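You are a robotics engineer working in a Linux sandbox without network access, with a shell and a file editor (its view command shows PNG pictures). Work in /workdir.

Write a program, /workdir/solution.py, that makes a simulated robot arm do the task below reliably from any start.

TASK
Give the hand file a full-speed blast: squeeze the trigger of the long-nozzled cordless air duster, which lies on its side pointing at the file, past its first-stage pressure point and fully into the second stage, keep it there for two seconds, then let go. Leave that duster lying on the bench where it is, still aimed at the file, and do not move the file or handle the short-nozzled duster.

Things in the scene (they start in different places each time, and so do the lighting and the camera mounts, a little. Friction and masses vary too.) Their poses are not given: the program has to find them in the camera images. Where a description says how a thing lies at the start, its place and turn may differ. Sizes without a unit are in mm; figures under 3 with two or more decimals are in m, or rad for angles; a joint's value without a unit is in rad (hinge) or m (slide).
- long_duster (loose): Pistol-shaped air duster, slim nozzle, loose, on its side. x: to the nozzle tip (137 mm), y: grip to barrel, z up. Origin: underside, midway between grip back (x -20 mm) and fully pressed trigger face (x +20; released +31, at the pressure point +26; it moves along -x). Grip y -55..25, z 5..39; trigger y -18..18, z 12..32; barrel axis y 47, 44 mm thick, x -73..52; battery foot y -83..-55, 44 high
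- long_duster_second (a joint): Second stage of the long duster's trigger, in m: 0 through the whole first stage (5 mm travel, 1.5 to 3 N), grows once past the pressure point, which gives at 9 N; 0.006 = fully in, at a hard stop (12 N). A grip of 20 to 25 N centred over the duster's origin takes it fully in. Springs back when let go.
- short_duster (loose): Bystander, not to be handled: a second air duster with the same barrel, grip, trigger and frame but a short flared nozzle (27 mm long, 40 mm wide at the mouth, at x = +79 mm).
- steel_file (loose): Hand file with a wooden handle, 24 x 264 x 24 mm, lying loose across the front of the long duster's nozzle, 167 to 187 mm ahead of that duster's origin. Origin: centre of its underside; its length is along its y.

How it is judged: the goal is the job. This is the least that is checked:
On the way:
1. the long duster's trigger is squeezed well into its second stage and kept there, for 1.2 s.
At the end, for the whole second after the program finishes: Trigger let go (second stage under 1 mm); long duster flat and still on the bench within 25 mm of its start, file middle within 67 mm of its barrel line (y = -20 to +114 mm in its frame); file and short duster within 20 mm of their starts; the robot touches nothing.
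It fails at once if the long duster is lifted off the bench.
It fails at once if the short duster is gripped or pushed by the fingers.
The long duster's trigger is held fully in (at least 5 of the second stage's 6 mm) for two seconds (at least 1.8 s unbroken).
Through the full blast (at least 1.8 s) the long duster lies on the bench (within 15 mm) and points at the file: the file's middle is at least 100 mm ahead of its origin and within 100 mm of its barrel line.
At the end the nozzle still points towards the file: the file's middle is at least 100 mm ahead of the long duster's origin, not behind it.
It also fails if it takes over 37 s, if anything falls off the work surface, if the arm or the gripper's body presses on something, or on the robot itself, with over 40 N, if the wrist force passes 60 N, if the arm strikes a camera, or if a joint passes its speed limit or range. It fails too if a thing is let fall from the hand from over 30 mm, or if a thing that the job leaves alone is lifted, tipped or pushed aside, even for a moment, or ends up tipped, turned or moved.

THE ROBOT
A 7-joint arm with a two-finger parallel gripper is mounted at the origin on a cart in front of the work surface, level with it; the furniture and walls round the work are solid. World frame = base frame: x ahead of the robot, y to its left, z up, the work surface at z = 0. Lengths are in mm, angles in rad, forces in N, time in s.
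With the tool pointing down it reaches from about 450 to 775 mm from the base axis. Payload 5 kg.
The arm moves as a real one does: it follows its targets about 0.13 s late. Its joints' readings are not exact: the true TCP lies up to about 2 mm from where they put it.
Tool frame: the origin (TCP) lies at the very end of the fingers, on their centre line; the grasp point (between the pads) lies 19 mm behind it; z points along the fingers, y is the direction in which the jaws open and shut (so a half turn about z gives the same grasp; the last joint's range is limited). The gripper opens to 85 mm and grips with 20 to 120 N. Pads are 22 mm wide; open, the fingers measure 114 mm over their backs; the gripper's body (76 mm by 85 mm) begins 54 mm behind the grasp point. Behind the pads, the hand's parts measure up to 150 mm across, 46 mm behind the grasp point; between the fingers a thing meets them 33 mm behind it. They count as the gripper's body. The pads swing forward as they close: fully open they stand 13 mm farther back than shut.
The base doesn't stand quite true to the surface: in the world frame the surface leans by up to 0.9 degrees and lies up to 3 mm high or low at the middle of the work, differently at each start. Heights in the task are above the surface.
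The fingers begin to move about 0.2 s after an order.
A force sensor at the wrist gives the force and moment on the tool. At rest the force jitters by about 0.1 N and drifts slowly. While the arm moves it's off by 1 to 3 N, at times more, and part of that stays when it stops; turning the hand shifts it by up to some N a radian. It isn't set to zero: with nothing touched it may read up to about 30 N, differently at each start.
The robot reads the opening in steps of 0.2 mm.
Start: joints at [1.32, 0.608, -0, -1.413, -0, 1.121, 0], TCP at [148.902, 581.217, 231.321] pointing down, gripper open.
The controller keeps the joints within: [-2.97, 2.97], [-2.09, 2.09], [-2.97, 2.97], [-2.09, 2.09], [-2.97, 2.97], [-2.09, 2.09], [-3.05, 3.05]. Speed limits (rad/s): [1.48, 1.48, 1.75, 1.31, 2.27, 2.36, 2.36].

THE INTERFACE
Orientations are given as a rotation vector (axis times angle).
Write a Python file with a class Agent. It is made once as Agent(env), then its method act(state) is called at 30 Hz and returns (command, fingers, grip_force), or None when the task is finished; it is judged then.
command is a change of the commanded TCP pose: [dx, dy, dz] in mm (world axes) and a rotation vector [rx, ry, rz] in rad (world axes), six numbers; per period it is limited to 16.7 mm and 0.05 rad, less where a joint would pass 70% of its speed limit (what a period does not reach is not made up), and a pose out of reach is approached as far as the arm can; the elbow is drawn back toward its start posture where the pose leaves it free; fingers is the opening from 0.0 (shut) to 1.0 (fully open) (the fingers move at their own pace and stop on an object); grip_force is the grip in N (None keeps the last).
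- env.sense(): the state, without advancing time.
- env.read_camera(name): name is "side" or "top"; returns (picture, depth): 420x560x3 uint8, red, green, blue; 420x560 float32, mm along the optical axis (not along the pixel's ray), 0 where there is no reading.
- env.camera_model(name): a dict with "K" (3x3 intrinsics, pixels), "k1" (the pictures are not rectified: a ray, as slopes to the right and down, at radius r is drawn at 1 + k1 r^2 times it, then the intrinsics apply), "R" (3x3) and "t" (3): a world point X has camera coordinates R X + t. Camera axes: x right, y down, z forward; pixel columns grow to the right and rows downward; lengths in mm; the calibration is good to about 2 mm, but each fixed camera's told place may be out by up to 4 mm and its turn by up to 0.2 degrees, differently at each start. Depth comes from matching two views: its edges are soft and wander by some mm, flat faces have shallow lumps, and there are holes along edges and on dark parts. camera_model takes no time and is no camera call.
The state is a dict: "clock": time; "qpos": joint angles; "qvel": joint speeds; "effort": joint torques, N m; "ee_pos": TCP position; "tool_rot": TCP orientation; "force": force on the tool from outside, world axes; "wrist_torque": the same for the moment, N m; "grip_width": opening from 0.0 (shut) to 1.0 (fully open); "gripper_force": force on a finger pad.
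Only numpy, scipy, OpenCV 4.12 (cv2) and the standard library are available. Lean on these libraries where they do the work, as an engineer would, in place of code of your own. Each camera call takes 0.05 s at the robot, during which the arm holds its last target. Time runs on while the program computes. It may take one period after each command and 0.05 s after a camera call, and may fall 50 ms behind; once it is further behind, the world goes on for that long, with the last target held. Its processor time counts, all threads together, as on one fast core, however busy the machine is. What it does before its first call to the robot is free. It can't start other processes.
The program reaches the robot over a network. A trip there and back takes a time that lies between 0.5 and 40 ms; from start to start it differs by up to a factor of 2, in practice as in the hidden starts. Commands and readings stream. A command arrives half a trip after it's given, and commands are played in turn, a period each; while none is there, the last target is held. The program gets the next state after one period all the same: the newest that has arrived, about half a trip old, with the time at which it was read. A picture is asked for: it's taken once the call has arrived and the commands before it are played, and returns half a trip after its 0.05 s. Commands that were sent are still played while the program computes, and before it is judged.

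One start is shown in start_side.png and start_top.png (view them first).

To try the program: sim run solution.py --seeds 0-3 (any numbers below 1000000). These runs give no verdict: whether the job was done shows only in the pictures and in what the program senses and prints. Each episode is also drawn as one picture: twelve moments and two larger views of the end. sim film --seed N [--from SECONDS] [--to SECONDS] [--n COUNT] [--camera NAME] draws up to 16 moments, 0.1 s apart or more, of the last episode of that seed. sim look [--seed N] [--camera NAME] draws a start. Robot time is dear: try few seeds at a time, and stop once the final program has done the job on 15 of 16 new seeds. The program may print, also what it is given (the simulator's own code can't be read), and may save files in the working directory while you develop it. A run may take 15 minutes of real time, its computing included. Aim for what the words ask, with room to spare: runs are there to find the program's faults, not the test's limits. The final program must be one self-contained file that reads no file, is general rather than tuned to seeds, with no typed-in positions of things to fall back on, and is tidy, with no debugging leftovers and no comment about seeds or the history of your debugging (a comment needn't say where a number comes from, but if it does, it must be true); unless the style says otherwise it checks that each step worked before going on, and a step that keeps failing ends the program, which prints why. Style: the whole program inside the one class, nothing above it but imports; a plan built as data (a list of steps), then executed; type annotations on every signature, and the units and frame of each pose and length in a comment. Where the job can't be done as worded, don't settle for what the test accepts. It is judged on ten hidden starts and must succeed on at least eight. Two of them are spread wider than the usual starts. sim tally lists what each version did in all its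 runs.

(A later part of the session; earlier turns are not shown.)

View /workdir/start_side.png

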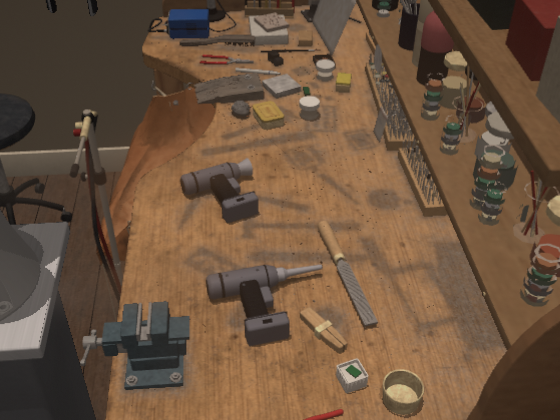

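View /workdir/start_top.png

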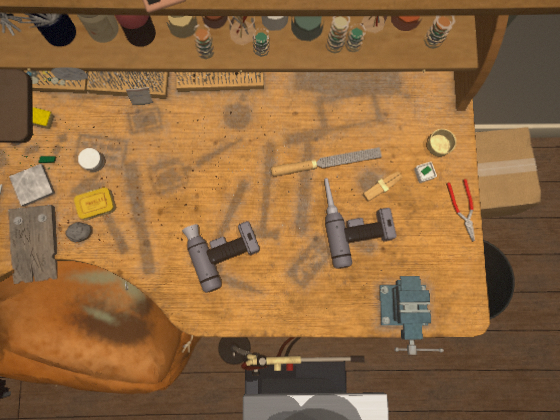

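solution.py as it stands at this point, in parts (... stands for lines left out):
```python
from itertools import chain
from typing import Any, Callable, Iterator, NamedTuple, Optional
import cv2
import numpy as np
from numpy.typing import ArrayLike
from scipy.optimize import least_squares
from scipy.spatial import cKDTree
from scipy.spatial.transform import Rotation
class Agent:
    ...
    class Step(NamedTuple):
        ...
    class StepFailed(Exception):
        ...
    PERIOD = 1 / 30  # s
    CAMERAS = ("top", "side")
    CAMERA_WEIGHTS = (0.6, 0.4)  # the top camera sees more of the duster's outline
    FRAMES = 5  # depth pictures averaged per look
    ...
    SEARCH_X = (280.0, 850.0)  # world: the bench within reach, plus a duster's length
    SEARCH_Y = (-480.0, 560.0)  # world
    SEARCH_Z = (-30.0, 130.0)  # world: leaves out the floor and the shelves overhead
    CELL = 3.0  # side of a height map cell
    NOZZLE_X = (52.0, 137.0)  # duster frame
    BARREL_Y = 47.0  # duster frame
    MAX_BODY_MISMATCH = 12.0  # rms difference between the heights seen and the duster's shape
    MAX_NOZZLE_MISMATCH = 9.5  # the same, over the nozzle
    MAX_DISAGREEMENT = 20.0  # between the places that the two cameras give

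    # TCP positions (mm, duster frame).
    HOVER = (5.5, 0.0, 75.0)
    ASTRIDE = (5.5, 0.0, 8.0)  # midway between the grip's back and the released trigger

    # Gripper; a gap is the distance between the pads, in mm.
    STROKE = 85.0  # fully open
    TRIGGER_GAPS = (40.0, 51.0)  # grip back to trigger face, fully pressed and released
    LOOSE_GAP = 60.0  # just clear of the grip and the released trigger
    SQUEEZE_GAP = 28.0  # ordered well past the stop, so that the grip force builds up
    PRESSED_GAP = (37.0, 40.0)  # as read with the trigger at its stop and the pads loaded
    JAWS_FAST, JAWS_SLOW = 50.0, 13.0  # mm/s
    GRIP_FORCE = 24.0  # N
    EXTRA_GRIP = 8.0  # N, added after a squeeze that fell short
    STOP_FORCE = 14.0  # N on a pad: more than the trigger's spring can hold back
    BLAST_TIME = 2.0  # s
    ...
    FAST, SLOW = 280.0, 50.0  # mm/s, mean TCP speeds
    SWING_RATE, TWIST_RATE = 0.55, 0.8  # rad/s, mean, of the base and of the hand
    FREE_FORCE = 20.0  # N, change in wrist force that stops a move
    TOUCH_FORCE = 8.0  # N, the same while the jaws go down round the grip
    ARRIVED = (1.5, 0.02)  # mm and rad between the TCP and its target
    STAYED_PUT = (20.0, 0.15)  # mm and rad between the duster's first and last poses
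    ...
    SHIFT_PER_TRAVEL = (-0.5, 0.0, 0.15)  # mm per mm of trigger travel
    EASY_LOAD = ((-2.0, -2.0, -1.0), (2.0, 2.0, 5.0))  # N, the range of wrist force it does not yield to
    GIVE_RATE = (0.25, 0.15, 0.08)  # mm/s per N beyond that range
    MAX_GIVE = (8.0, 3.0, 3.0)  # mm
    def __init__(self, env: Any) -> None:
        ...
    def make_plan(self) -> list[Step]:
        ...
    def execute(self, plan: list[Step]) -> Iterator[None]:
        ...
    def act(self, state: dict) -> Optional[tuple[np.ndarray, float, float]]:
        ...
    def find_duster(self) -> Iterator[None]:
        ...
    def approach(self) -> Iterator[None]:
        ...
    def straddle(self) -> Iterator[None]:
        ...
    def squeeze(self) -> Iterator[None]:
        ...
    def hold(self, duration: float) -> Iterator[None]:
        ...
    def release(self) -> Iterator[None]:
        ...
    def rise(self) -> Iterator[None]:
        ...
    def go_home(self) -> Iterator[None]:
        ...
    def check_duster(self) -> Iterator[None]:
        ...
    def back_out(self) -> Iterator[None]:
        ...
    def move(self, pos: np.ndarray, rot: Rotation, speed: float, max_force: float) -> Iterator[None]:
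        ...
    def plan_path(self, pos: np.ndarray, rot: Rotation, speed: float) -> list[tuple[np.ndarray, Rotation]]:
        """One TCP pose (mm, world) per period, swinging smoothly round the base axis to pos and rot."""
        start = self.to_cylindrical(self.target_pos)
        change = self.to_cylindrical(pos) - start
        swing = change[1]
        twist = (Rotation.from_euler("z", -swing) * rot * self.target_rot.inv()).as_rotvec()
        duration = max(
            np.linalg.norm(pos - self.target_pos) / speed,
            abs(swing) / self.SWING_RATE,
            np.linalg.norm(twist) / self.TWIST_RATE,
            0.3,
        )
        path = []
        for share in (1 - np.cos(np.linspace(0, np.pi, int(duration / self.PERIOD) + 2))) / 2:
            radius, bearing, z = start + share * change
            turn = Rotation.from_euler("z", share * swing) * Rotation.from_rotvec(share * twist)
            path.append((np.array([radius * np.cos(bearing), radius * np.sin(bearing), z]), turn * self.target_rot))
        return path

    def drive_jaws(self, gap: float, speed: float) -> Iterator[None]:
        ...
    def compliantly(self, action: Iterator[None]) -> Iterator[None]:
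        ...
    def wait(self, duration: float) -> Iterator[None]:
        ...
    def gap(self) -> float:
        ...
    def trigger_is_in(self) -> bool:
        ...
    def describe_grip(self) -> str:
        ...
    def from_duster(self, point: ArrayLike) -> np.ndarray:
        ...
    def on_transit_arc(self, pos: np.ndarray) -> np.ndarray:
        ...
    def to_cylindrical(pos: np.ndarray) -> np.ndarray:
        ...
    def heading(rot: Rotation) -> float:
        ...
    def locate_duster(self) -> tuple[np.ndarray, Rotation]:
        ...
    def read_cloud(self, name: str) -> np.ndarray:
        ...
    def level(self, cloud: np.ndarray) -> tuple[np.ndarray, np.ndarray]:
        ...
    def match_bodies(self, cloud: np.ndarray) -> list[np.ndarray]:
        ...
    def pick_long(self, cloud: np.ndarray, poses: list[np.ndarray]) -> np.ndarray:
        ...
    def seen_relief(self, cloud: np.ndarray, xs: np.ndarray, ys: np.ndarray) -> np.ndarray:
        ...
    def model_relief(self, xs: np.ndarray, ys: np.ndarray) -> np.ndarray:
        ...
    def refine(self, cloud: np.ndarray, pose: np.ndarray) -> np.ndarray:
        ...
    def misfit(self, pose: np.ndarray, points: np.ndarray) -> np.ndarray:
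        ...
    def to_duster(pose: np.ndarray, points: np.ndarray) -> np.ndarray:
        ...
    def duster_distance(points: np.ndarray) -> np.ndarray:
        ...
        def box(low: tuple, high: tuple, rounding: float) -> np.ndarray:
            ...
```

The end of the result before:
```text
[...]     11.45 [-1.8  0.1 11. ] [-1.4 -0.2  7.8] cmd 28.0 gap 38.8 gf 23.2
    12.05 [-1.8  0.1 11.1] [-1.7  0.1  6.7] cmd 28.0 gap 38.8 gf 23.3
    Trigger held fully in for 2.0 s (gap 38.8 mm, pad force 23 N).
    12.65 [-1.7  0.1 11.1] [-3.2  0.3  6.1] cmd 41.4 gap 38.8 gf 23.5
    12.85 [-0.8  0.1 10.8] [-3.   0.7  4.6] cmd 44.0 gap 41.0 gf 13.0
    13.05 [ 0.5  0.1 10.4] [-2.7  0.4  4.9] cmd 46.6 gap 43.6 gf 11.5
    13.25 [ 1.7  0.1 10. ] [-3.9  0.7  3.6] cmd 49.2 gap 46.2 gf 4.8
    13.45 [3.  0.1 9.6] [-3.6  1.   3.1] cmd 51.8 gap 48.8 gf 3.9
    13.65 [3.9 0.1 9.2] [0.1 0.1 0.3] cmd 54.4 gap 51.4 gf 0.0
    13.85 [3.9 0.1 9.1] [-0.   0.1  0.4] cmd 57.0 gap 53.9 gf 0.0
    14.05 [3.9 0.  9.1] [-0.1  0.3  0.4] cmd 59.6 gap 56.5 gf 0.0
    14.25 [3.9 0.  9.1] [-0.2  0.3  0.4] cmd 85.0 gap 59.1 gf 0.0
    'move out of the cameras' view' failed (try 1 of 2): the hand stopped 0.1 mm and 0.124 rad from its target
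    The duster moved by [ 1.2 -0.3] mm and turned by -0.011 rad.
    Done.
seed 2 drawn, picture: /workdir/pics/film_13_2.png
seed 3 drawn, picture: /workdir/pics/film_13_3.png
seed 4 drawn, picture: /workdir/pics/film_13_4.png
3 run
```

```bash
cd /workdir; python - <<'E'
s=open('solution.py').read()
s=s.replace('''            np.linalg.norm(twist) / self.TWIST_RATE,
''','''            np.linalg.norm(twist) / self.TWIST_RATE,
            abs(swing + twist[2]) / self.TWIST_RATE,
''')
s=s.replace("(5.5, 0.0, 8.0)","(5.5, 0.0, 6.5)")
open('solution.py','w').write(s)
E
cat solution.py; awk 'length>120' solution.py; sim run solution.py --seeds 100-105
```

```text
from itertools import chain
from typing import Any, Callable, Iterator, NamedTuple, Optional

import cv2
import numpy as np
from numpy.typing import ArrayLike
from scipy.optimize import least_squares
from scipy.spatial import cKDTree
from scipy.spatial.transform import Rotation


class Agent:
    """Squeezes the long duster's trigger from above while the duster lies on the bench.

    Units are mm, rad, N and s throughout. Frames:
      world:  the robot's base; x ahead, y left, z up.
      bench:  world x and y, with z the height above the bench as a camera sees it.
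      duster: origin under the grip; x to the nozzle, y from grip to barrel, z up.
    """

    class Step(NamedTuple):
        """One entry of the plan: action(*args) yields once per control period."""

        name: str
        action: Callable[..., Iterator[None]]
        args: tuple = ()
        tries: int = 1

    class StepFailed(Exception):
        """A step's own check showed that it did not work."""

    PERIOD = 1 / 30  # s
    CAMERAS = ("top", "side")
    CAMERA_WEIGHTS = (0.6, 0.4)  # the top camera sees more of the duster's outline
    FRAMES = 5  # depth pictures averaged per look

    # Search for the duster (mm).
    SEARCH_X = (280.0, 850.0)  # world: the bench within reach, plus a duster's length
    SEARCH_Y = (-480.0, 560.0)  # world
    SEARCH_Z = (-30.0, 130.0)  # world: leaves out the floor and the shelves overhead
    CELL = 3.0  # side of a height map cell
    NOZZLE_X = (52.0, 137.0)  # duster frame
    BARREL_Y = 47.0  # duster frame
    MAX_BODY_MISMATCH = 12.0  # rms difference between the heights seen and the duster's shape
    MAX_NOZZLE_MISMATCH = 9.5  # the same, over the nozzle
    MAX_DISAGREEMENT = 20.0  # between the places that the two cameras give

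    # TCP positions (mm, duster frame).
    HOVER = (5.5, 0.0, 75.0)
    ASTRIDE = (5.5, 0.0, 6.5)  # midway between the grip's back and the released trigger

    # Gripper; a gap is the distance between the pads, in mm.
    STROKE = 85.0  # fully open
    TRIGGER_GAPS = (40.0, 51.0)  # grip back to trigger face, fully pressed and released
    LOOSE_GAP = 60.0  # just clear of the grip and the released trigger
    SQUEEZE_GAP = 28.0  # ordered well past the stop, so that the grip force builds up
    PRESSED_GAP = (37.0, 40.0)  # as read with the trigger at its stop and the pads loaded
    JAWS_FAST, JAWS_SLOW = 50.0, 13.0  # mm/s
    GRIP_FORCE = 24.0  # N
    EXTRA_GRIP = 8.0  # N, added after a squeeze that fell short
    STOP_FORCE = 14.0  # N on a pad: more than the trigger's spring can hold back
    BLAST_TIME = 2.0  # s

    # Arm.
    FAST, SLOW = 280.0, 50.0  # mm/s, mean TCP speeds
    SWING_RATE, TWIST_RATE = 0.55, 0.8  # rad/s, mean, of the base and of the hand
    FREE_FORCE = 20.0  # N, change in wrist force that stops a move
    TOUCH_FORCE = 8.0  # N, the same while the jaws go down round the grip
    ARRIVED = (1.5, 0.02)  # mm and rad between the TCP and its target
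    STAYED_PUT = (20.0, 0.15)  # mm and rad between the duster's first and last poses

    # How the hand follows the duster while gripping it; x, y, z of the duster frame.
    SHIFT_PER_TRAVEL = (-0.5, 0.0, 0.15)  # mm per mm of trigger travel
    EASY_LOAD = ((-2.0, -2.0, -1.0), (2.0, 2.0, 5.0))  # N, the range of wrist force it does not yield to
    GIVE_RATE = (0.25, 0.15, 0.08)  # mm/s per N beyond that range
    MAX_GIVE = (8.0, 3.0, 3.0)  # mm

    def __init__(self, env: Any) -> None:
        self.env = env
        self.state = env.sense()
        # TCP poses in the world frame: positions in mm, orientations as rotations.
        self.home_pos = np.array(self.state["ee_pos"], float)
        self.home_rot = Rotation.from_rotvec(self.state["tool_rot"])
        self.target_pos, self.target_rot = self.home_pos, self.home_rot
        self.sent_pos, self.sent_rot = self.home_pos, self.home_rot
        self.fingers = 1.0
        self.grip_force = self.GRIP_FORCE
        self.free_force = np.zeros(3)  # N, world: the wrist's reading just before the squeeze
        self.give = np.zeros(3)  # mm, duster frame: how far the hand has yielded
        # The long duster's starting pose in the world frame (mm), set by find_duster.
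        self.duster_pos: Optional[np.ndarray] = None
        self.duster_rot: Optional[Rotation] = None
        self.run = self.execute(self.make_plan())

    # ------------------------------------------------------------------ plan

    def make_plan(self) -> list[Step]:
        step = self.Step
        return [
            step("find the long duster", self.find_duster, tries=3),
            step("move above its grip", self.approach, tries=2),
            step("lower the jaws round the grip", self.straddle, tries=2),
            step("squeeze the trigger fully in", self.squeeze, tries=2),
            step("hold the blast", self.hold, (self.BLAST_TIME,)),
            step("let go", self.release, tries=2),
            step("rise clear", self.rise, tries=2),
            step("move out of the cameras' view", self.go_home, tries=2),
            step("check that the duster stayed put", self.check_duster, tries=2),
        ]

    def execute(self, plan: list[Step]) -> Iterator[None]:
        """Runs the steps in turn; one that keeps failing ends the program."""
        for step in plan:
            for attempt in range(1, step.tries + 1):
                try:
                    yield from step.action(*step.args)
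                    break
                except self.StepFailed as why:
                    print(f"'{step.name}' failed (try {attempt} of {step.tries}): {why}")
            else:
                print(f"Stopping: could not {step.name}.")
                yield from self.back_out()
                return
        print("Done.")

    def act(self, state: dict) -> Optional[tuple[np.ndarray, float, float]]:
        self.state = state
        try:
            next(self.run)
        except StopIteration:
            return None
        shift = self.target_pos - self.sent_pos  # mm, world
        turn = (self.target_rot * self.sent_rot.inv()).as_rotvec()  # rad, world
        self.sent_pos, self.sent_rot = self.target_pos, self.target_rot
        return np.r_[shift, turn], self.fingers, self.grip_force

    # ----------------------------------------------------------------- steps

    def find_duster(self) -> Iterator[None]:
        self.duster_pos, self.duster_rot = self.locate_duster()
        x, y, z = self.duster_pos
        print(f"Long duster at ({x:.0f}, {y:.0f}, {z:.0f}) mm, heading {self.heading(self.duster_rot):.2f} rad.")
        yield

    def approach(self) -> Iterator[None]:
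        """Points the tool down with the jaws along the duster's x, the way round that suits the last joint."""
        hover = self.from_duster(self.HOVER)  # mm, world
        jaws_along_x = self.duster_rot * Rotation.from_matrix([[0, 1, 0], [1, 0, 0], [0, 0, -1]])
        base_turn = np.arctan2(hover[1], hover[0]) - np.arctan2(self.home_pos[1], self.home_pos[0])
        untwisted = Rotation.from_euler("z", base_turn) * self.home_rot
        rot = min(
            (jaws_along_x, jaws_along_x * Rotation.from_euler("z", np.pi)),
            key=lambda choice: (choice * untwisted.inv()).magnitude(),
        )
        yield from self.move(self.on_transit_arc(hover), rot, self.FAST, self.FREE_FORCE)
        yield from self.move(hover, rot, self.FAST / 2, self.FREE_FORCE)

    def straddle(self) -> Iterator[None]:
        yield from self.move(self.from_duster(self.ASTRIDE), self.target_rot, self.SLOW, self.TOUCH_FORCE)

    def squeeze(self) -> Iterator[None]:
        """Closes the jaws until the gap and the pad force both show the trigger at its stop."""
        self.free_force = np.array(self.state["force"])
        closing = chain(
            self.drive_jaws(self.LOOSE_GAP, self.JAWS_FAST),
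            self.drive_jaws(self.SQUEEZE_GAP, self.JAWS_SLOW),
            self.wait(0.7),
        )
        for _ in self.compliantly(closing):
            if self.trigger_is_in():
                self.fingers = self.SQUEEZE_GAP / self.STROKE
                yield from self.wait(0.1)  # the grip force is still rising
                return
            yield
        reading = self.describe_grip()
        yield from self.release()
        self.grip_force += self.EXTRA_GRIP
        raise self.StepFailed(f"the trigger did not reach its stop ({reading})")

    def hold(self, duration: float) -> Iterator[None]:
        for _ in self.compliantly(self.wait(duration)):
            if not self.trigger_is_in():
                raise self.StepFailed(f"the trigger left its stop ({self.describe_grip()})")
            yield
        print(f"Trigger held fully in for {duration:.1f} s ({self.describe_grip()}).")

    def release(self) -> Iterator[None]:
        self.fingers = self.state["grip_width"]
        if self.gap() < self.LOOSE_GAP:
            yield from self.compliantly(self.drive_jaws(self.LOOSE_GAP, self.JAWS_SLOW))
        self.fingers = 1.0
        yield from self.wait(0.9)
        if self.gap() < self.STROKE - 5.0:
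            raise self.StepFailed(f"the jaws opened to only {self.gap():.1f} mm")

    def rise(self) -> Iterator[None]:
        yield from self.move(self.from_duster(self.HOVER), self.target_rot, self.SLOW, self.FREE_FORCE)

    def go_home(self) -> Iterator[None]:
        yield from self.move(self.on_transit_arc(self.target_pos), self.target_rot, self.FAST / 2, self.FREE_FORCE)
        yield from self.move(self.home_pos, self.home_rot, self.FAST, self.FREE_FORCE)

    def check_duster(self) -> Iterator[None]:
        pos, rot = self.locate_duster()
        shift = self.duster_rot.inv().apply(pos - self.duster_pos)[:2]  # mm, duster frame
        turn = self.heading(self.duster_rot.inv() * rot)
        print(f"The duster moved by {shift.round(1)} mm and turned by {turn:.3f} rad.")
        if np.linalg.norm(shift) > self.STAYED_PUT[0] or abs(turn) > self.STAYED_PUT[1]:
            raise self.StepFailed("it no longer lies as it did")
        yield

    def back_out(self) -> Iterator[None]:
        """After a failure, lets go and rises if the hand is down at the duster."""
        if self.duster_pos is None or self.target_pos[2] > self.from_duster(self.HOVER)[2] - 5.0:
            return
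        try:
            yield from self.release()
            yield from self.rise()
        except self.StepFailed as why:
            print(f"Could not back out: {why}")

    # ---------------------------------------------------------------- motion

    def move(self, pos: np.ndarray, rot: Rotation, speed: float, max_force: float) -> Iterator[None]:
        """Moves the TCP to pos (mm, world) and rot (world); on contact it backs off and fails."""
        path = self.plan_path(pos, rot, speed)
        rest_force = np.array(self.state["force"])
        for index, pose in enumerate(path):
            self.target_pos, self.target_rot = pose
            yield
            push = np.linalg.norm(self.state["force"] - rest_force)
            if push > max_force:
                for earlier in path[index::-1][:15]:
                    self.target_pos, self.target_rot = earlier
                    yield
                yield from self.wait(0.35)
                raise self.StepFailed(f"the hand met something ({push:.0f} N)")
        yield from self.wait(0.35)
        reached_pos, reached_rot = np.array(self.state["ee_pos"]), Rotation.from_rotvec(self.state["tool_rot"])
        miss, twist = np.linalg.norm(reached_pos - pos), (rot * reached_rot.inv()).magnitude()
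        if miss > self.ARRIVED[0] or twist > self.ARRIVED[1]:
            # The controller drops what it cannot reach, so the next move starts from where the hand is.
            self.target_pos = self.sent_pos = reached_pos
            self.target_rot = self.sent_rot = reached_rot
            raise self.StepFailed(f"the hand stopped {miss:.1f} mm and {twist:.3f} rad from its target")

    def plan_path(self, pos: np.ndarray, rot: Rotation, speed: float) -> list[tuple[np.ndarray, Rotation]]:
        """One TCP pose (mm, world) per period, swinging smoothly round the base axis to pos and rot."""
        start = self.to_cylindrical(self.target_pos)
        change = self.to_cylindrical(pos) - start
        swing = change[1]
        twist = (Rotation.from_euler("z", -swing) * rot * self.target_rot.inv()).as_rotvec()
        duration = max(
            np.linalg.norm(pos - self.target_pos) / speed,
            abs(swing) / self.SWING_RATE,
            np.linalg.norm(twist) / self.TWIST_RATE,
            abs(swing + twist[2]) / self.TWIST_RATE,
            0.3,
        )
        path = []
        for share in (1 - np.cos(np.linspace(0, np.pi, int(duration / self.PERIOD) + 2))) / 2:
            radius, bearing, z = start + share * change
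            turn = Rotation.from_euler("z", share * swing) * Rotation.from_rotvec(share * twist)
            path.append((np.array([radius * np.cos(bearing), radius * np.sin(bearing), z]), turn * self.target_rot))
        return path

    def drive_jaws(self, gap: float, speed: float) -> Iterator[None]:
        """Takes the jaws to gap (mm) at speed (mm/s)."""
        count = int(abs(gap - self.fingers * self.STROKE) / speed / self.PERIOD) + 2
        for opening in np.linspace(self.fingers, gap / self.STROKE, count):
            self.fingers = float(opening)
            yield

    def compliantly(self, action: Iterator[None]) -> Iterator[None]:
        """Runs a jaw action while the hand keeps the pads from dragging the duster or pinning it to the bench.

        The hand shifts with the trigger's travel so that the rear pad stands still despite closing and
        swinging forward, and it yields to whatever wrist force remains.
        """
        pressed, released = self.TRIGGER_GAPS
        for _ in action:
            load = self.duster_rot.inv().apply(self.state["force"] - self.free_force)  # N, duster frame
            self.give += (load - np.clip(load, *self.EASY_LOAD)) * self.GIVE_RATE * self.PERIOD
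            self.give = np.clip(self.give, np.negative(self.MAX_GIVE), self.MAX_GIVE)
            # Taking the wider of the read and ordered gaps makes any lag press the duster down, not lift it.
            travel = released - np.clip(max(self.gap(), self.fingers * self.STROKE), pressed, released)
            self.target_pos = self.from_duster(self.give + self.ASTRIDE + np.multiply(travel, self.SHIFT_PER_TRAVEL))
            yield

    def wait(self, duration: float) -> Iterator[None]:
        end = self.state["clock"] + duration
        while self.state["clock"] < end:
            yield

    def gap(self) -> float:
        """The distance between the pads, in mm."""
        return self.state["grip_width"] * self.STROKE

    def trigger_is_in(self) -> bool:
        least, most = self.PRESSED_GAP
        return least <= self.gap() <= most and self.state["gripper_force"] > self.STOP_FORCE

    def describe_grip(self) -> str:
        return f"gap {self.gap():.1f} mm, pad force {self.state['gripper_force']:.0f} N"

    def from_duster(self, point: ArrayLike) -> np.ndarray:
        """Takes a point (mm) from the duster frame to the world frame."""
        return self.duster_pos + self.duster_rot.apply(point)

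    def on_transit_arc(self, pos: np.ndarray) -> np.ndarray:
        """The point (mm, world) on pos's bearing at the start height, no farther out than the start."""
        scale = min(1.0, np.hypot(*self.home_pos[:2]) / np.hypot(*pos[:2]))
        return np.r_[scale * pos[:2], self.home_pos[2]]

    @staticmethod
    def to_cylindrical(pos: np.ndarray) -> np.ndarray:
        """Radius (mm), bearing (rad) and height (mm) of a world point about the base axis."""
        return np.array([np.hypot(pos[0], pos[1]), np.arctan2(pos[1], pos[0]), pos[2]])

    @staticmethod
    def heading(rot: Rotation) -> float:
        """The turn about z, in rad."""
        return float(rot.as_euler("ZYX")[0])

    # ------------------------------------------------------------ perception

    def locate_duster(self) -> tuple[np.ndarray, Rotation]:
        """The long duster's origin (mm) and orientation in the world frame, averaged over the cameras."""
        clouds, planes = zip(*(self.level(self.read_cloud(name)) for name in self.CAMERAS))
        top = clouds[0]
        guess = self.pick_long(top, [self.refine(top, pose) for pose in self.match_bodies(top)])
        fits = np.array([self.refine(cloud, guess) for cloud in clouds])
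        apart = np.linalg.norm(fits[0, :2] - fits[1, :2])
        if apart > self.MAX_DISAGREEMENT:
            raise self.StepFailed(f"the cameras disagree by {apart:.0f} mm")
        x, y, yaw = np.average(fits, axis=0, weights=self.CAMERA_WEIGHTS)
        plane = np.mean(planes, axis=0)
        lean = Rotation.from_rotvec([plane[1], -plane[0], 0.0])
        return np.array([x, y, plane @ [x, y, 1.0]]), lean * Rotation.from_euler("z", yaw)

    def read_cloud(self, name: str) -> np.ndarray:
        """A camera's depth readings as points (N x 3, mm, world)."""
        model = self.env.camera_model(name)
        depths = np.array([self.env.read_camera(name)[1] for _ in range(self.FRAMES)])
        counts = (depths > 0).sum(axis=0)
        rows, cols = np.nonzero(counts > self.FRAMES // 2)
        depth = depths.sum(axis=0)[rows, cols] / counts[rows, cols]
        pixels = np.c_[cols, rows].astype(float)[:, None]
        slopes = cv2.undistortPoints(pixels, model["K"], np.array([model["k1"], 0, 0, 0]))[:, 0]
        return (np.c_[slopes * depth[:, None], depth] - model["t"]) @ model["R"]

    def level(self, cloud: np.ndarray) -> tuple[np.ndarray, np.ndarray]:
        """The search area's points in the bench frame, and the bench as world z = plane @ (x, y, 1); mm."""
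        low, high = np.transpose([self.SEARCH_X, self.SEARCH_Y, self.SEARCH_Z])
        cloud = cloud[((cloud > low) & (cloud < high)).all(axis=1)]
        design = np.c_[cloud[:, :2], np.ones(len(cloud))]
        plane = np.zeros(3)
        for band in (20.0, 10.0, 6.0, 4.0, 4.0):  # mm either side of the plane so far
            near = np.abs(cloud[:, 2] - design @ plane) < band
            if near.sum() < 1000:
                raise self.StepFailed("the bench is not in view")
            plane = np.linalg.lstsq(design[near], cloud[near, 2], rcond=None)[0]
        return np.c_[cloud[:, :2], cloud[:, 2] - design @ plane], plane

    def match_bodies(self, cloud: np.ndarray) -> list[np.ndarray]:
        """Up to two poses (x, y in mm, yaw; bench frame) at which the body both dusters share matches the points."""
        xs, ys = np.arange(*self.SEARCH_X, self.CELL), np.arange(*self.SEARCH_Y, self.CELL)
        half = int(105.0 / self.CELL)  # cells from a duster's origin to beyond its body
        heights = np.pad(self.seen_relief(cloud, xs, ys), half)

        ticks = np.arange(-half, half + 1) * self.CELL  # mm, duster frame
        body = self.model_relief(ticks, ticks)
        mask = cv2.dilate((body > 10.0).astype(np.float32), cv2.getStructuringElement(cv2.MORPH_ELLIPSE, (9, 9)))
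        mask[:, ticks > self.NOZZLE_X[0]] = 0.0

        yaws, costs = np.radians(np.arange(0, 360, 5)), []
        for yaw in yaws:
            spin = cv2.getRotationMatrix2D((half, half), -np.degrees(yaw), 1.0)
            shape = cv2.warpAffine(body, spin, body.shape)
            weight = cv2.warpAffine(mask, spin, mask.shape, flags=cv2.INTER_NEAREST)
            costs.append(cv2.matchTemplate(heights, shape, cv2.TM_SQDIFF, mask=weight) / weight.sum())
        cost, best_yaw = np.min(costs, axis=0), yaws[np.argmin(costs, axis=0)]

        poses = []
        for _ in range(2):
            least, most, (col, row), _ = cv2.minMaxLoc(cost)
            if least < self.MAX_BODY_MISMATCH**2:
                poses.append(np.array([xs[col], ys[row], best_yaw[row, col]]))
            cv2.circle(cost, (col, row), int(60.0 / self.CELL), most, cv2.FILLED)
        return poses

    def pick_long(self, cloud: np.ndarray, poses: list[np.ndarray]) -> np.ndarray:
        """Of the poses (x, y in mm, yaw; bench frame), the one that has the long, slim nozzle."""
        if not poses:
            raise self.StepFailed("no duster is in view")
        xs = np.arange(*self.NOZZLE_X, self.CELL)  # mm, duster frame
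        ys = self.BARREL_Y + np.arange(-21.0, 22.0, self.CELL)
        nozzle = self.model_relief(xs, ys)
        seen = np.array([self.seen_relief(self.to_duster(pose, cloud), xs, ys) for pose in poses])
        mismatch = np.sqrt(((seen - nozzle) ** 2).mean(axis=(1, 2)))
        if mismatch.min() > self.MAX_NOZZLE_MISMATCH:
            raise self.StepFailed(f"no duster has the long nozzle (best match off by {mismatch.min():.1f} mm rms)")
        return poses[int(mismatch.argmin())]

    def seen_relief(self, cloud: np.ndarray, xs: np.ndarray, ys: np.ndarray) -> np.ndarray:
        """The points' heights on a grid (mm, in the points' frame); rows along ys, 0 where nothing is seen."""
        _, nearest = cKDTree(cloud[:, :2]).query(np.dstack(np.meshgrid(xs, ys)), distance_upper_bound=4 * self.CELL)
        return np.r_[cloud[:, 2], 0.0][nearest].clip(0.0, None).astype(np.float32)

    def model_relief(self, xs: np.ndarray, ys: np.ndarray) -> np.ndarray:
        """The long duster's heights on a grid (mm, duster frame), softened as the depth edges are."""
        levels = np.arange(1.0, 45.0, 2.0)
        inside = self.duster_distance(np.stack(np.meshgrid(xs, ys, levels), axis=-1)) < 0
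        return cv2.GaussianBlur((inside * levels).max(axis=-1).astype(np.float32), (0, 0), 1.0)

    def refine(self, cloud: np.ndarray, pose: np.ndarray) -> np.ndarray:
        """Improves a pose (x, y in mm, yaw; bench frame) by fitting the duster's upper half to the points."""
        upper = cloud[(cloud[:, 2] > 24.0) & (cloud[:, 2] < 55.0)]
        for reach in (14.0, 6.0):  # mm from the duster's surface
            points = upper[np.abs(self.misfit(pose, upper)) < reach]
            if len(points) < 300:
                raise self.StepFailed("a camera sees too little of the duster")
            pose = least_squares(self.misfit, pose, args=(points,), loss="cauchy", f_scale=2.0, x_scale=(1, 1, 0.02)).x
        return pose

    def misfit(self, pose: np.ndarray, points: np.ndarray) -> np.ndarray:
        """Signed distances (mm) from points (mm, bench frame) to a duster at pose (x, y in mm, yaw)."""
        return self.duster_distance(self.to_duster(pose, points))

    @staticmethod
    def to_duster(pose: np.ndarray, points: np.ndarray) -> np.ndarray:
        """Takes points (mm) from the bench frame to that of a duster at pose (x, y in mm, yaw)."""
        return Rotation.from_euler("z", -pose[2]).apply(points - [pose[0], pose[1], 0.0])

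    @staticmethod
    def duster_distance(points: np.ndarray) -> np.ndarray:
        """Approximate signed distance (mm) from points (... x 3, mm, duster frame) to the long duster."""

        def box(low: tuple, high: tuple, rounding: float) -> np.ndarray:
            out = np.maximum(np.subtract(low, points), np.subtract(points, high)) + rounding
            return np.linalg.norm(out.clip(0.0, None), axis=-1) + out.max(axis=-1).clip(None, 0.0) - rounding

        x = points[..., 0]
        radius = np.interp(x, (-73, -63, 36, 52, 66, 137), (17, 22, 22, 13, 8, 5))
        across = np.hypot(points[..., 1] - Agent.BARREL_Y, points[..., 2] - 22.0) - radius
        barrel = np.maximum(across, np.maximum(-73.0 - x, x - 137.0))
        grip = box((-20, -60, 5), (14, 35, 39), 8.0)
        trigger = box((10, -18, 12), (31, 18, 32), 3.0)
        foot = box((-30, -83, 0), (44, -55, 44), 5.0)
        return np.minimum.reduce([barrel, grip, trigger, foot])
seed 100: ran (24.67 s, 1.35 s of it while the program computed)
  peaks (forces smoothed over 0.04 s; joint_speed as a share of its limit): {'wrist_N': 7.39, 'joint_speed': 0.29}
  printed:
    Long duster at (526, 92, -2) mm, heading 0.37 rad.
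    Trigger held fully in for 2.0 s (gap 38.8 mm, pad force 24 N).
    The duster moved by [-2.7  0.1] mm and turned by 0.003 rad.
    Done.
seed 101: ran (23.62 s, 1.44 s of it while the program computed)
  peaks (forces smoothed over 0.04 s; joint_speed as a share of its limit): {'wrist_N': 13.69, 'joint_speed': 0.45}
  printed:
    Long duster at (532, -26, -4) mm, heading 0.96 rad.
    Trigger held fully in for 2.0 s (gap 38.8 mm, pad force 24 N).
    The duster moved by [-0.1  0. ] mm and turned by 0.010 rad.
    Done.
seed 102: ran (23.24 s, 1.45 s of it while the program computed)
  peaks (forces smoothed over 0.04 s; joint_speed as a share of its limit): {'wrist_N': 11.08, 'joint_speed': 0.42}
  printed:
    Long duster at (573, 73, -3) mm, heading 1.22 rad.
    Trigger held fully in for 2.0 s (gap 39.0 mm, pad force 23 N).
    The duster moved by [ 0.1 -0.4] mm and turned by -0.004 rad.
    Done.
seed 103: ran (24.67 s, 1.43 s of it while the program computed)
  peaks (forces smoothed over 0.04 s; joint_speed as a share of its limit): {'wrist_N': 12.59, 'joint_speed': 0.49}
  printed:
    Long duster at (578, -171, -2) mm, heading 1.93 rad.
    Trigger held fully in for 2.0 s (gap 38.8 mm, pad force 23 N).
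    The duster moved by [ 5.5 -0.4] mm and turned by 0.002 rad.
    Done.
seed 104: ran (23.48 s, 1.41 s of it while the program computed)
  peaks (forces smoothed over 0.04 s; joint_speed as a share of its limit): {'wrist_N': 6.61, 'joint_speed': 0.36}
  printed:
    Long duster at (580, 110, -2) mm, heading 0.89 rad.
    Trigger held fully in for 2.0 s (gap 38.8 mm, pad force 24 N).
    The duster moved by [-2.1 -0.4] mm and turned by 0.001 rad.
    Done.
seed 105: ran (22.97 s, 1.41 s of it while the program computed)
  peaks (forces smoothed over 0.04 s; joint_speed as a share of its limit): {'wrist_N': 11.84, 'joint_speed': 0.41}
  printed:
    Long duster at (651, 158, 1) mm, heading 1.31 rad.
    Trigger held fully in for 2.0 s (gap 38.8 mm, pad force 24 N).
    The duster moved by [1.  0.7] mm and turned by 0.025 rad.
    Done.
seed 100 drawn, picture: /workdir/pics/film_19_100.png
seed 101 drawn, picture: /workdir/pics/film_19_101.png
seed 102 drawn, picture: /workdir/pics/film_19_102.png
seed 103 drawn, picture: /workdir/pics/film_19_103.png
seed 104 drawn, picture: /workdir/pics/film_19_104.png
seed 105 drawn, picture: /workdir/pics/film_19_105.png
6 run
```

```bash
cd /workdir; sim run solution.py --seeds 106-110; sim film --seed 103 --from 7 --to 17 --n 12 --camera side
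```

```text
seed 106: ran (22.57 s, 1.43 s of it while the program computed)
  peaks (forces smoothed over 0.04 s; joint_speed as a share of its limit): {'wrist_N': 12.58, 'joint_speed': 0.47}
  printed:
    Long duster at (478, 113, -5) mm, heading -1.31 rad.
    Trigger held fully in for 2.0 s (gap 38.8 mm, pad force 23 N).
    The duster moved by [2.9 0.8] mm and turned by 0.002 rad.
    Done.
seed 107: ran (23.52 s, 1.39 s of it while the program computed)
  peaks (forces smoothed over 0.04 s; joint_speed as a share of its limit): {'wrist_N': 8.09, 'joint_speed': 0.26}
  printed:
    Long duster at (563, 284, -5) mm, heading -2.24 rad.
    Trigger held fully in for 2.0 s (gap 39.0 mm, pad force 23 N).
    The duster moved by [0.4 0.7] mm and turned by -0.003 rad.
    Done.
seed 108: ran (22.06 s, 1.43 s of it while the program computed)
  peaks (forces smoothed over 0.04 s; joint_speed as a share of its limit): {'wrist_N': 16.52, 'joint_speed': 0.4}
  printed:
    Long duster at (575, 283, 5) mm, heading -1.38 rad.
    Trigger held fully in for 2.0 s (gap 38.8 mm, pad force 23 N).
    The duster moved by [3.6 0.4] mm and turned by -0.001 rad.
    Done.
seed 109: ran (24.35 s, 1.5 s of it while the program computed)
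  peaks (forces smoothed over 0.04 s; joint_speed as a share of its limit): {'wrist_N': 14.67, 'joint_speed': 0.34}
  printed:
    Long duster at (652, 61, 5) mm, heading -2.56 rad.
    Trigger held fully in for 2.0 s (gap 38.8 mm, pad force 23 N).
    The duster moved by [2.6 0.4] mm and turned by -0.003 rad.
    Done.
seed 110: ran (22.67 s, 1.41 s of it while the program computed)
  peaks (forces smoothed over 0.04 s; joint_speed as a share of its limit): {'wrist_N': 6.91, 'joint_speed': 0.49}
  printed:
    Long duster at (520, 120, -1) mm, heading -0.64 rad.
    Trigger held fully in for 2.0 s (gap 39.0 mm, pad force 24 N).
    The duster moved by [-0.7 -0.2] mm and turned by -0.002 rad.
    Done.
seed 106 drawn, picture: /workdir/pics/film_24_106.png
seed 107 drawn, picture: /workdir/pics/film_24_107.png
seed 108 drawn, picture: /workdir/pics/film_24_108.png
seed 109 drawn, picture: /workdir/pics/film_24_109.png
seed 110 drawn, picture: /workdir/pics/film_24_110.png
5 run
picture: /workdir/pics/part_0_103.png
```

View /workdir/pics/part_0_103.png

```bash
cd /workdir; sim tally; sim run solution.py --seeds 111-115
```

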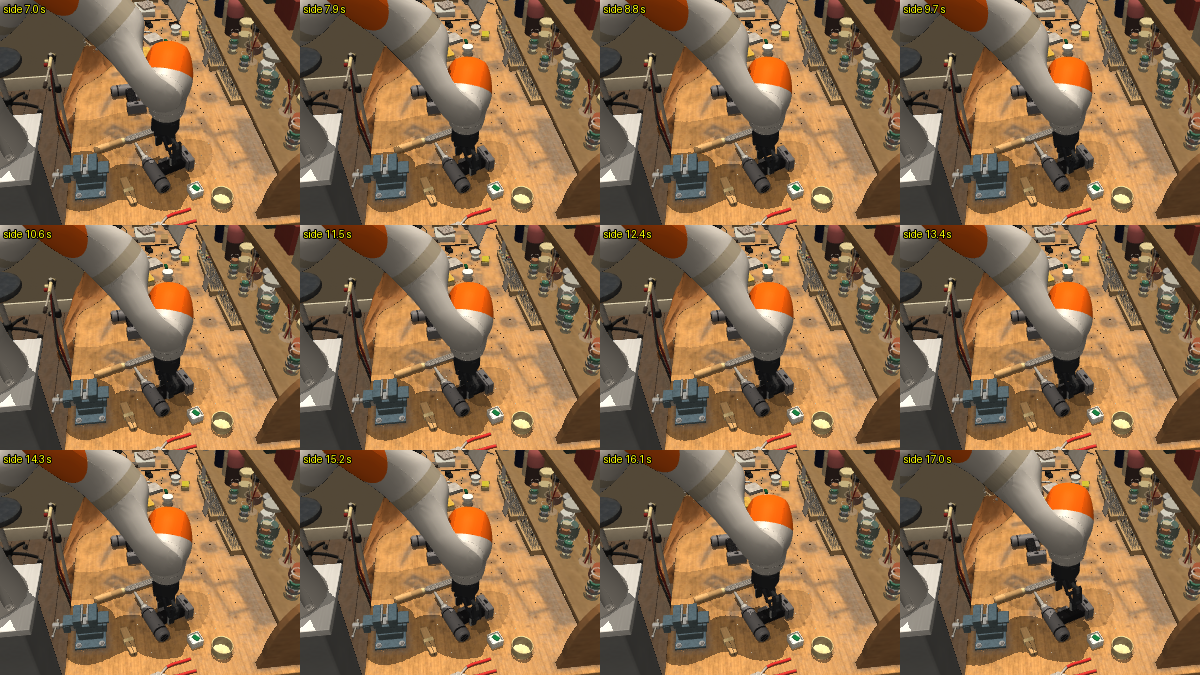

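```text
version 1, capture.py: 6 runs, on seeds 0-5; peak wrist force 0 N, highest fall 0 mm, largest shift of a thing to be left alone 0 mm
version 2, dbg.py: 1 runs, on seeds 0; peak wrist force 16 N, highest fall 0 mm, largest shift of a thing to be left alone 7 mm
version 3, dbg.py: 3 runs, on seeds 1-3; peak wrist force 41 N, highest fall 0 mm, largest shift of a thing to be left alone 8 mm
version 4, dbg.py: 3 runs, on seeds 2-4; peak wrist force 19 N, highest fall 0 mm, largest shift of a thing to be left alone 4 mm
version 5, solution.py as it stands: 11 runs, on seeds 100-110; peak wrist force 16 N, highest fall 0 mm, largest shift of a thing to be left alone 5 mm
seed 111: ran (24.33 s, 1.49 s of it while the program computed)
  peaks (forces smoothed over 0.04 s; joint_speed as a share of its limit): {'wrist_N': 10.56, 'joint_speed': 0.31}
  printed:
    Long duster at (649, 244, 3) mm, heading -2.48 rad.
    Trigger held fully in for 2.0 s (gap 38.8 mm, pad force 23 N).
    The duster moved by [ 2.1 -0.4] mm and turned by -0.008 rad.
    Done.
seed 112: ran (22.12 s, 1.45 s of it while the program computed)
  peaks (forces smoothed over 0.04 s; joint_speed as a share of its limit): {'wrist_N': 7.99, 'joint_speed': 0.46}
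  printed:
    Long duster at (575, 296, -5) mm, heading 2.85 rad.
    Trigger held fully in for 2.0 s (gap 38.8 mm, pad force 24 N).
    The duster moved by [-0.2  0.3] mm and turned by -0.000 rad.
    Done.
seed 113: ran (23.23 s, 1.44 s of it while the program computed)
  peaks (forces smoothed over 0.04 s; joint_speed as a share of its limit): {'wrist_N': 15.6, 'joint_speed': 0.46}
  printed:
    Long duster at (545, 40, 4) mm, heading -1.47 rad.
    Trigger held fully in for 2.0 s (gap 38.8 mm, pad force 23 N).
    The duster moved by [1.1 0.4] mm and turned by 0.002 rad.
    Done.
seed 114: ran (23.25 s, 1.48 s of it while the program computed)
  peaks (forces smoothed over 0.04 s; joint_speed as a share of its limit): {'wrist_N': 11.92, 'joint_speed': 0.46}
  printed:
    Long duster at (521, 31, -0) mm, heading -1.77 rad.
    Trigger held fully in for 2.0 s (gap 38.8 mm, pad force 23 N).
    The duster moved by [2.7 0.3] mm and turned by 0.009 rad.
    Done.
seed 115: ran (23.85 s, 1.37 s of it while the program computed)
  peaks (forces smoothed over 0.04 s; joint_speed as a share of its limit): {'wrist_N': 9.67, 'joint_speed': 0.39}
  printed:
    Long duster at (462, 18, -0) mm, heading 0.71 rad.
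    Trigger held fully in for 2.0 s (gap 38.8 mm, pad force 24 N).
    The duster moved by [ 0.  -0.4] mm and turned by 0.001 rad.
    Done.
seed 111 drawn, picture: /workdir/pics/film_29_111.png
seed 112 drawn, picture: /workdir/pics/film_29_112.png
seed 113 drawn, picture: /workdir/pics/film_29_113.png
seed 114 drawn, picture: /workdir/pics/film_29_114.png
seed 115 drawn, picture: /workdir/pics/film_29_115.png
5 run
```

```bash
cd /workdir; sim tally | tail -1; python - <<'E'
import cv2,glob,numpy as np
T=[]
for s in range(100,116):
    im=cv2.imread(glob.glob(f'pics/film_*_{s}.png')[0]); a=im[:225,:300]; b=im[450:675,900:1200].copy()
    d=cv2.absdiff(cv2.GaussianBlur(a,(3,3),0),cv2.GaussianBlur(b,(3,3),0)).max(2)
    b[d>12]=(255,0,255); cv2.putText(b,str(s),(5,215),0,.6,(255,255,255),2); T.append(b)
cv2.imwrite('v1.png',cv2.resize(np.vstack([np.hstack(T[i:i+4]) for i in range(0,16,4)]),None,fx=1.5,fy=1.5))
E
grep -nE "DBG|dbg|seed" solution.py
```

View /workdir/v1.png

```text
version 5, solution.py as it stands: 16 runs, on seeds 100-115; peak wrist force 16 N, highest fall 0 mm, largest shift of a thing to be left alone 5 mm
```

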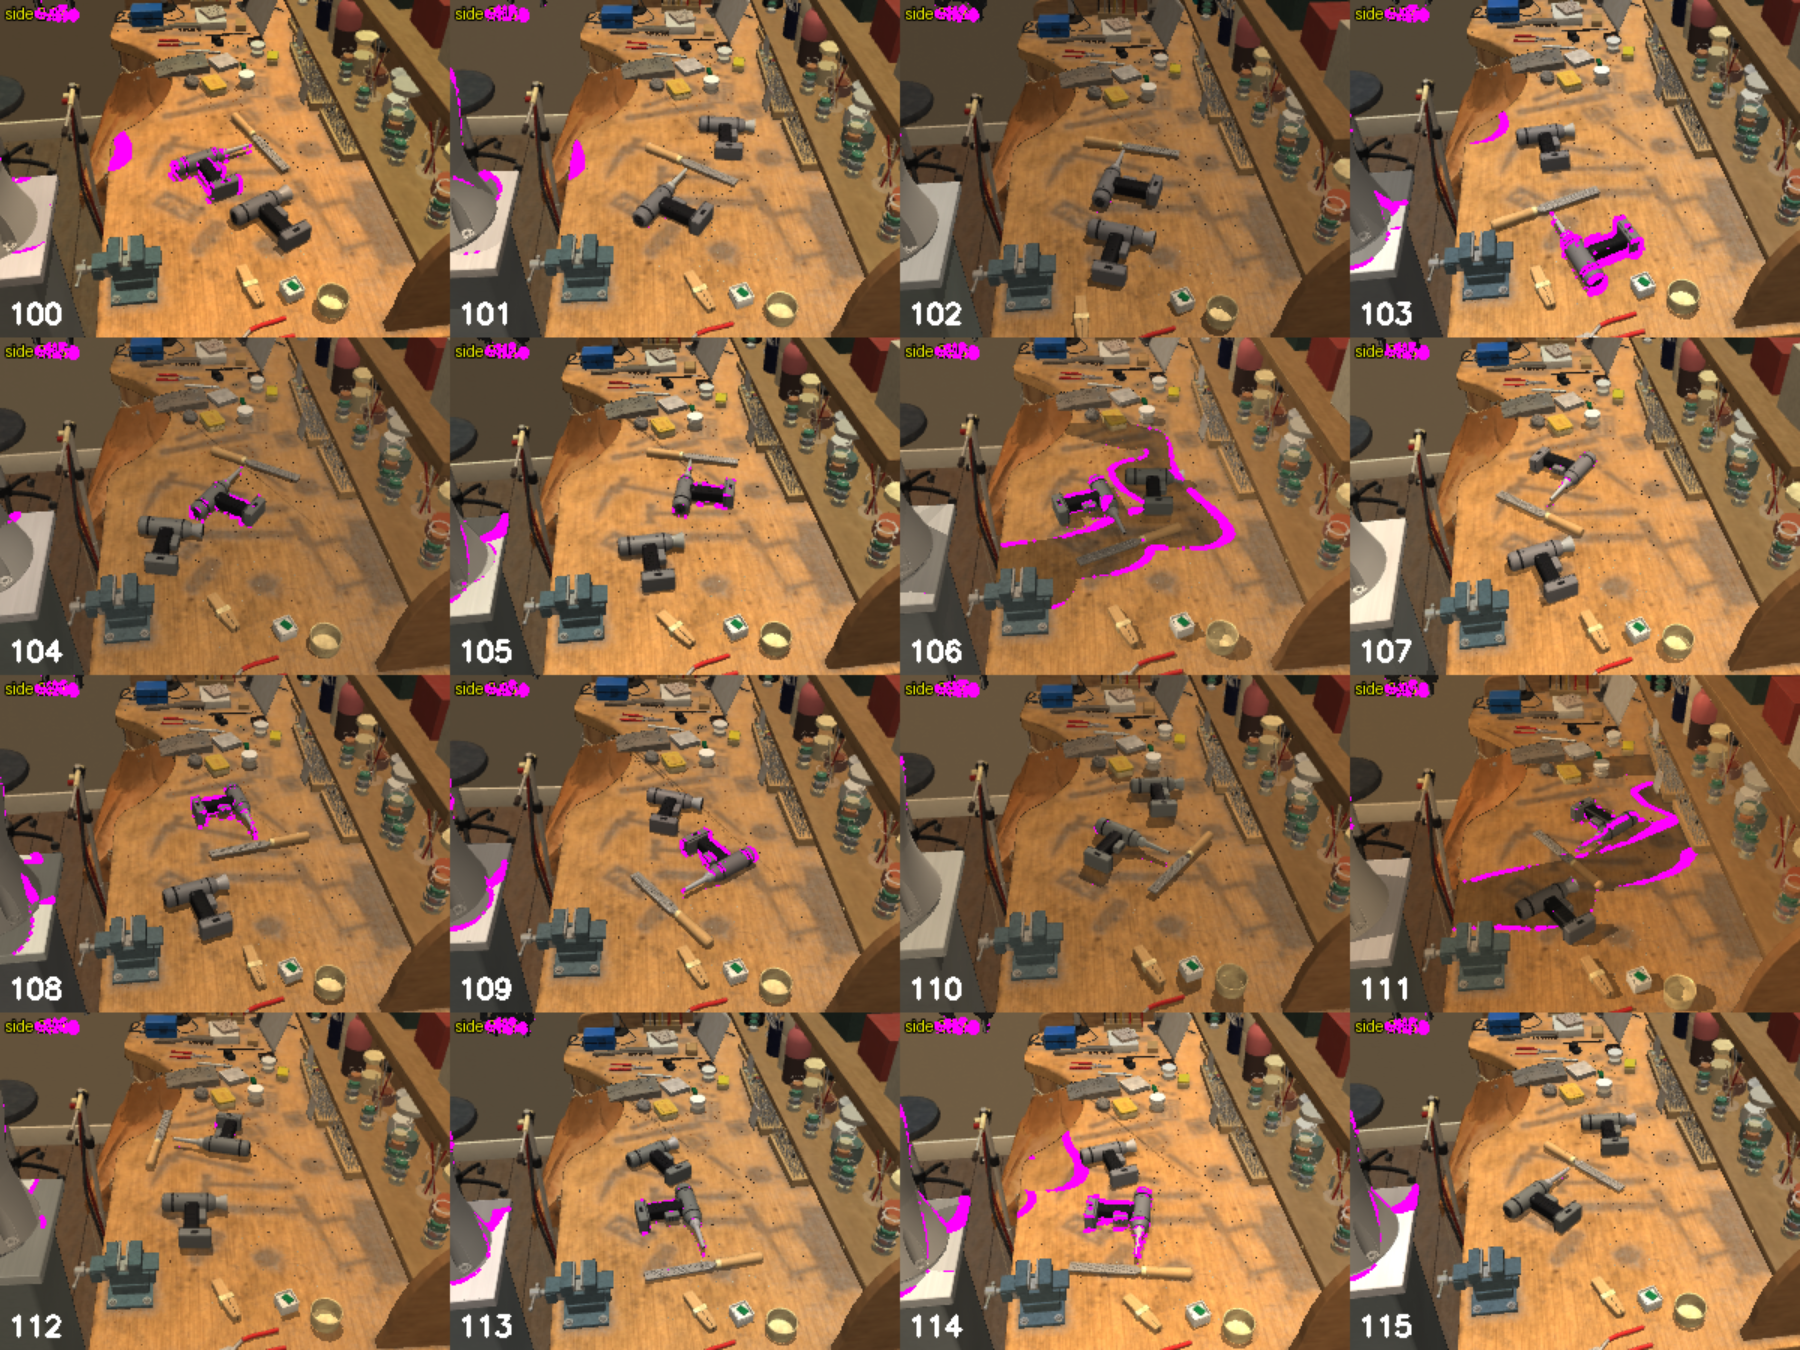

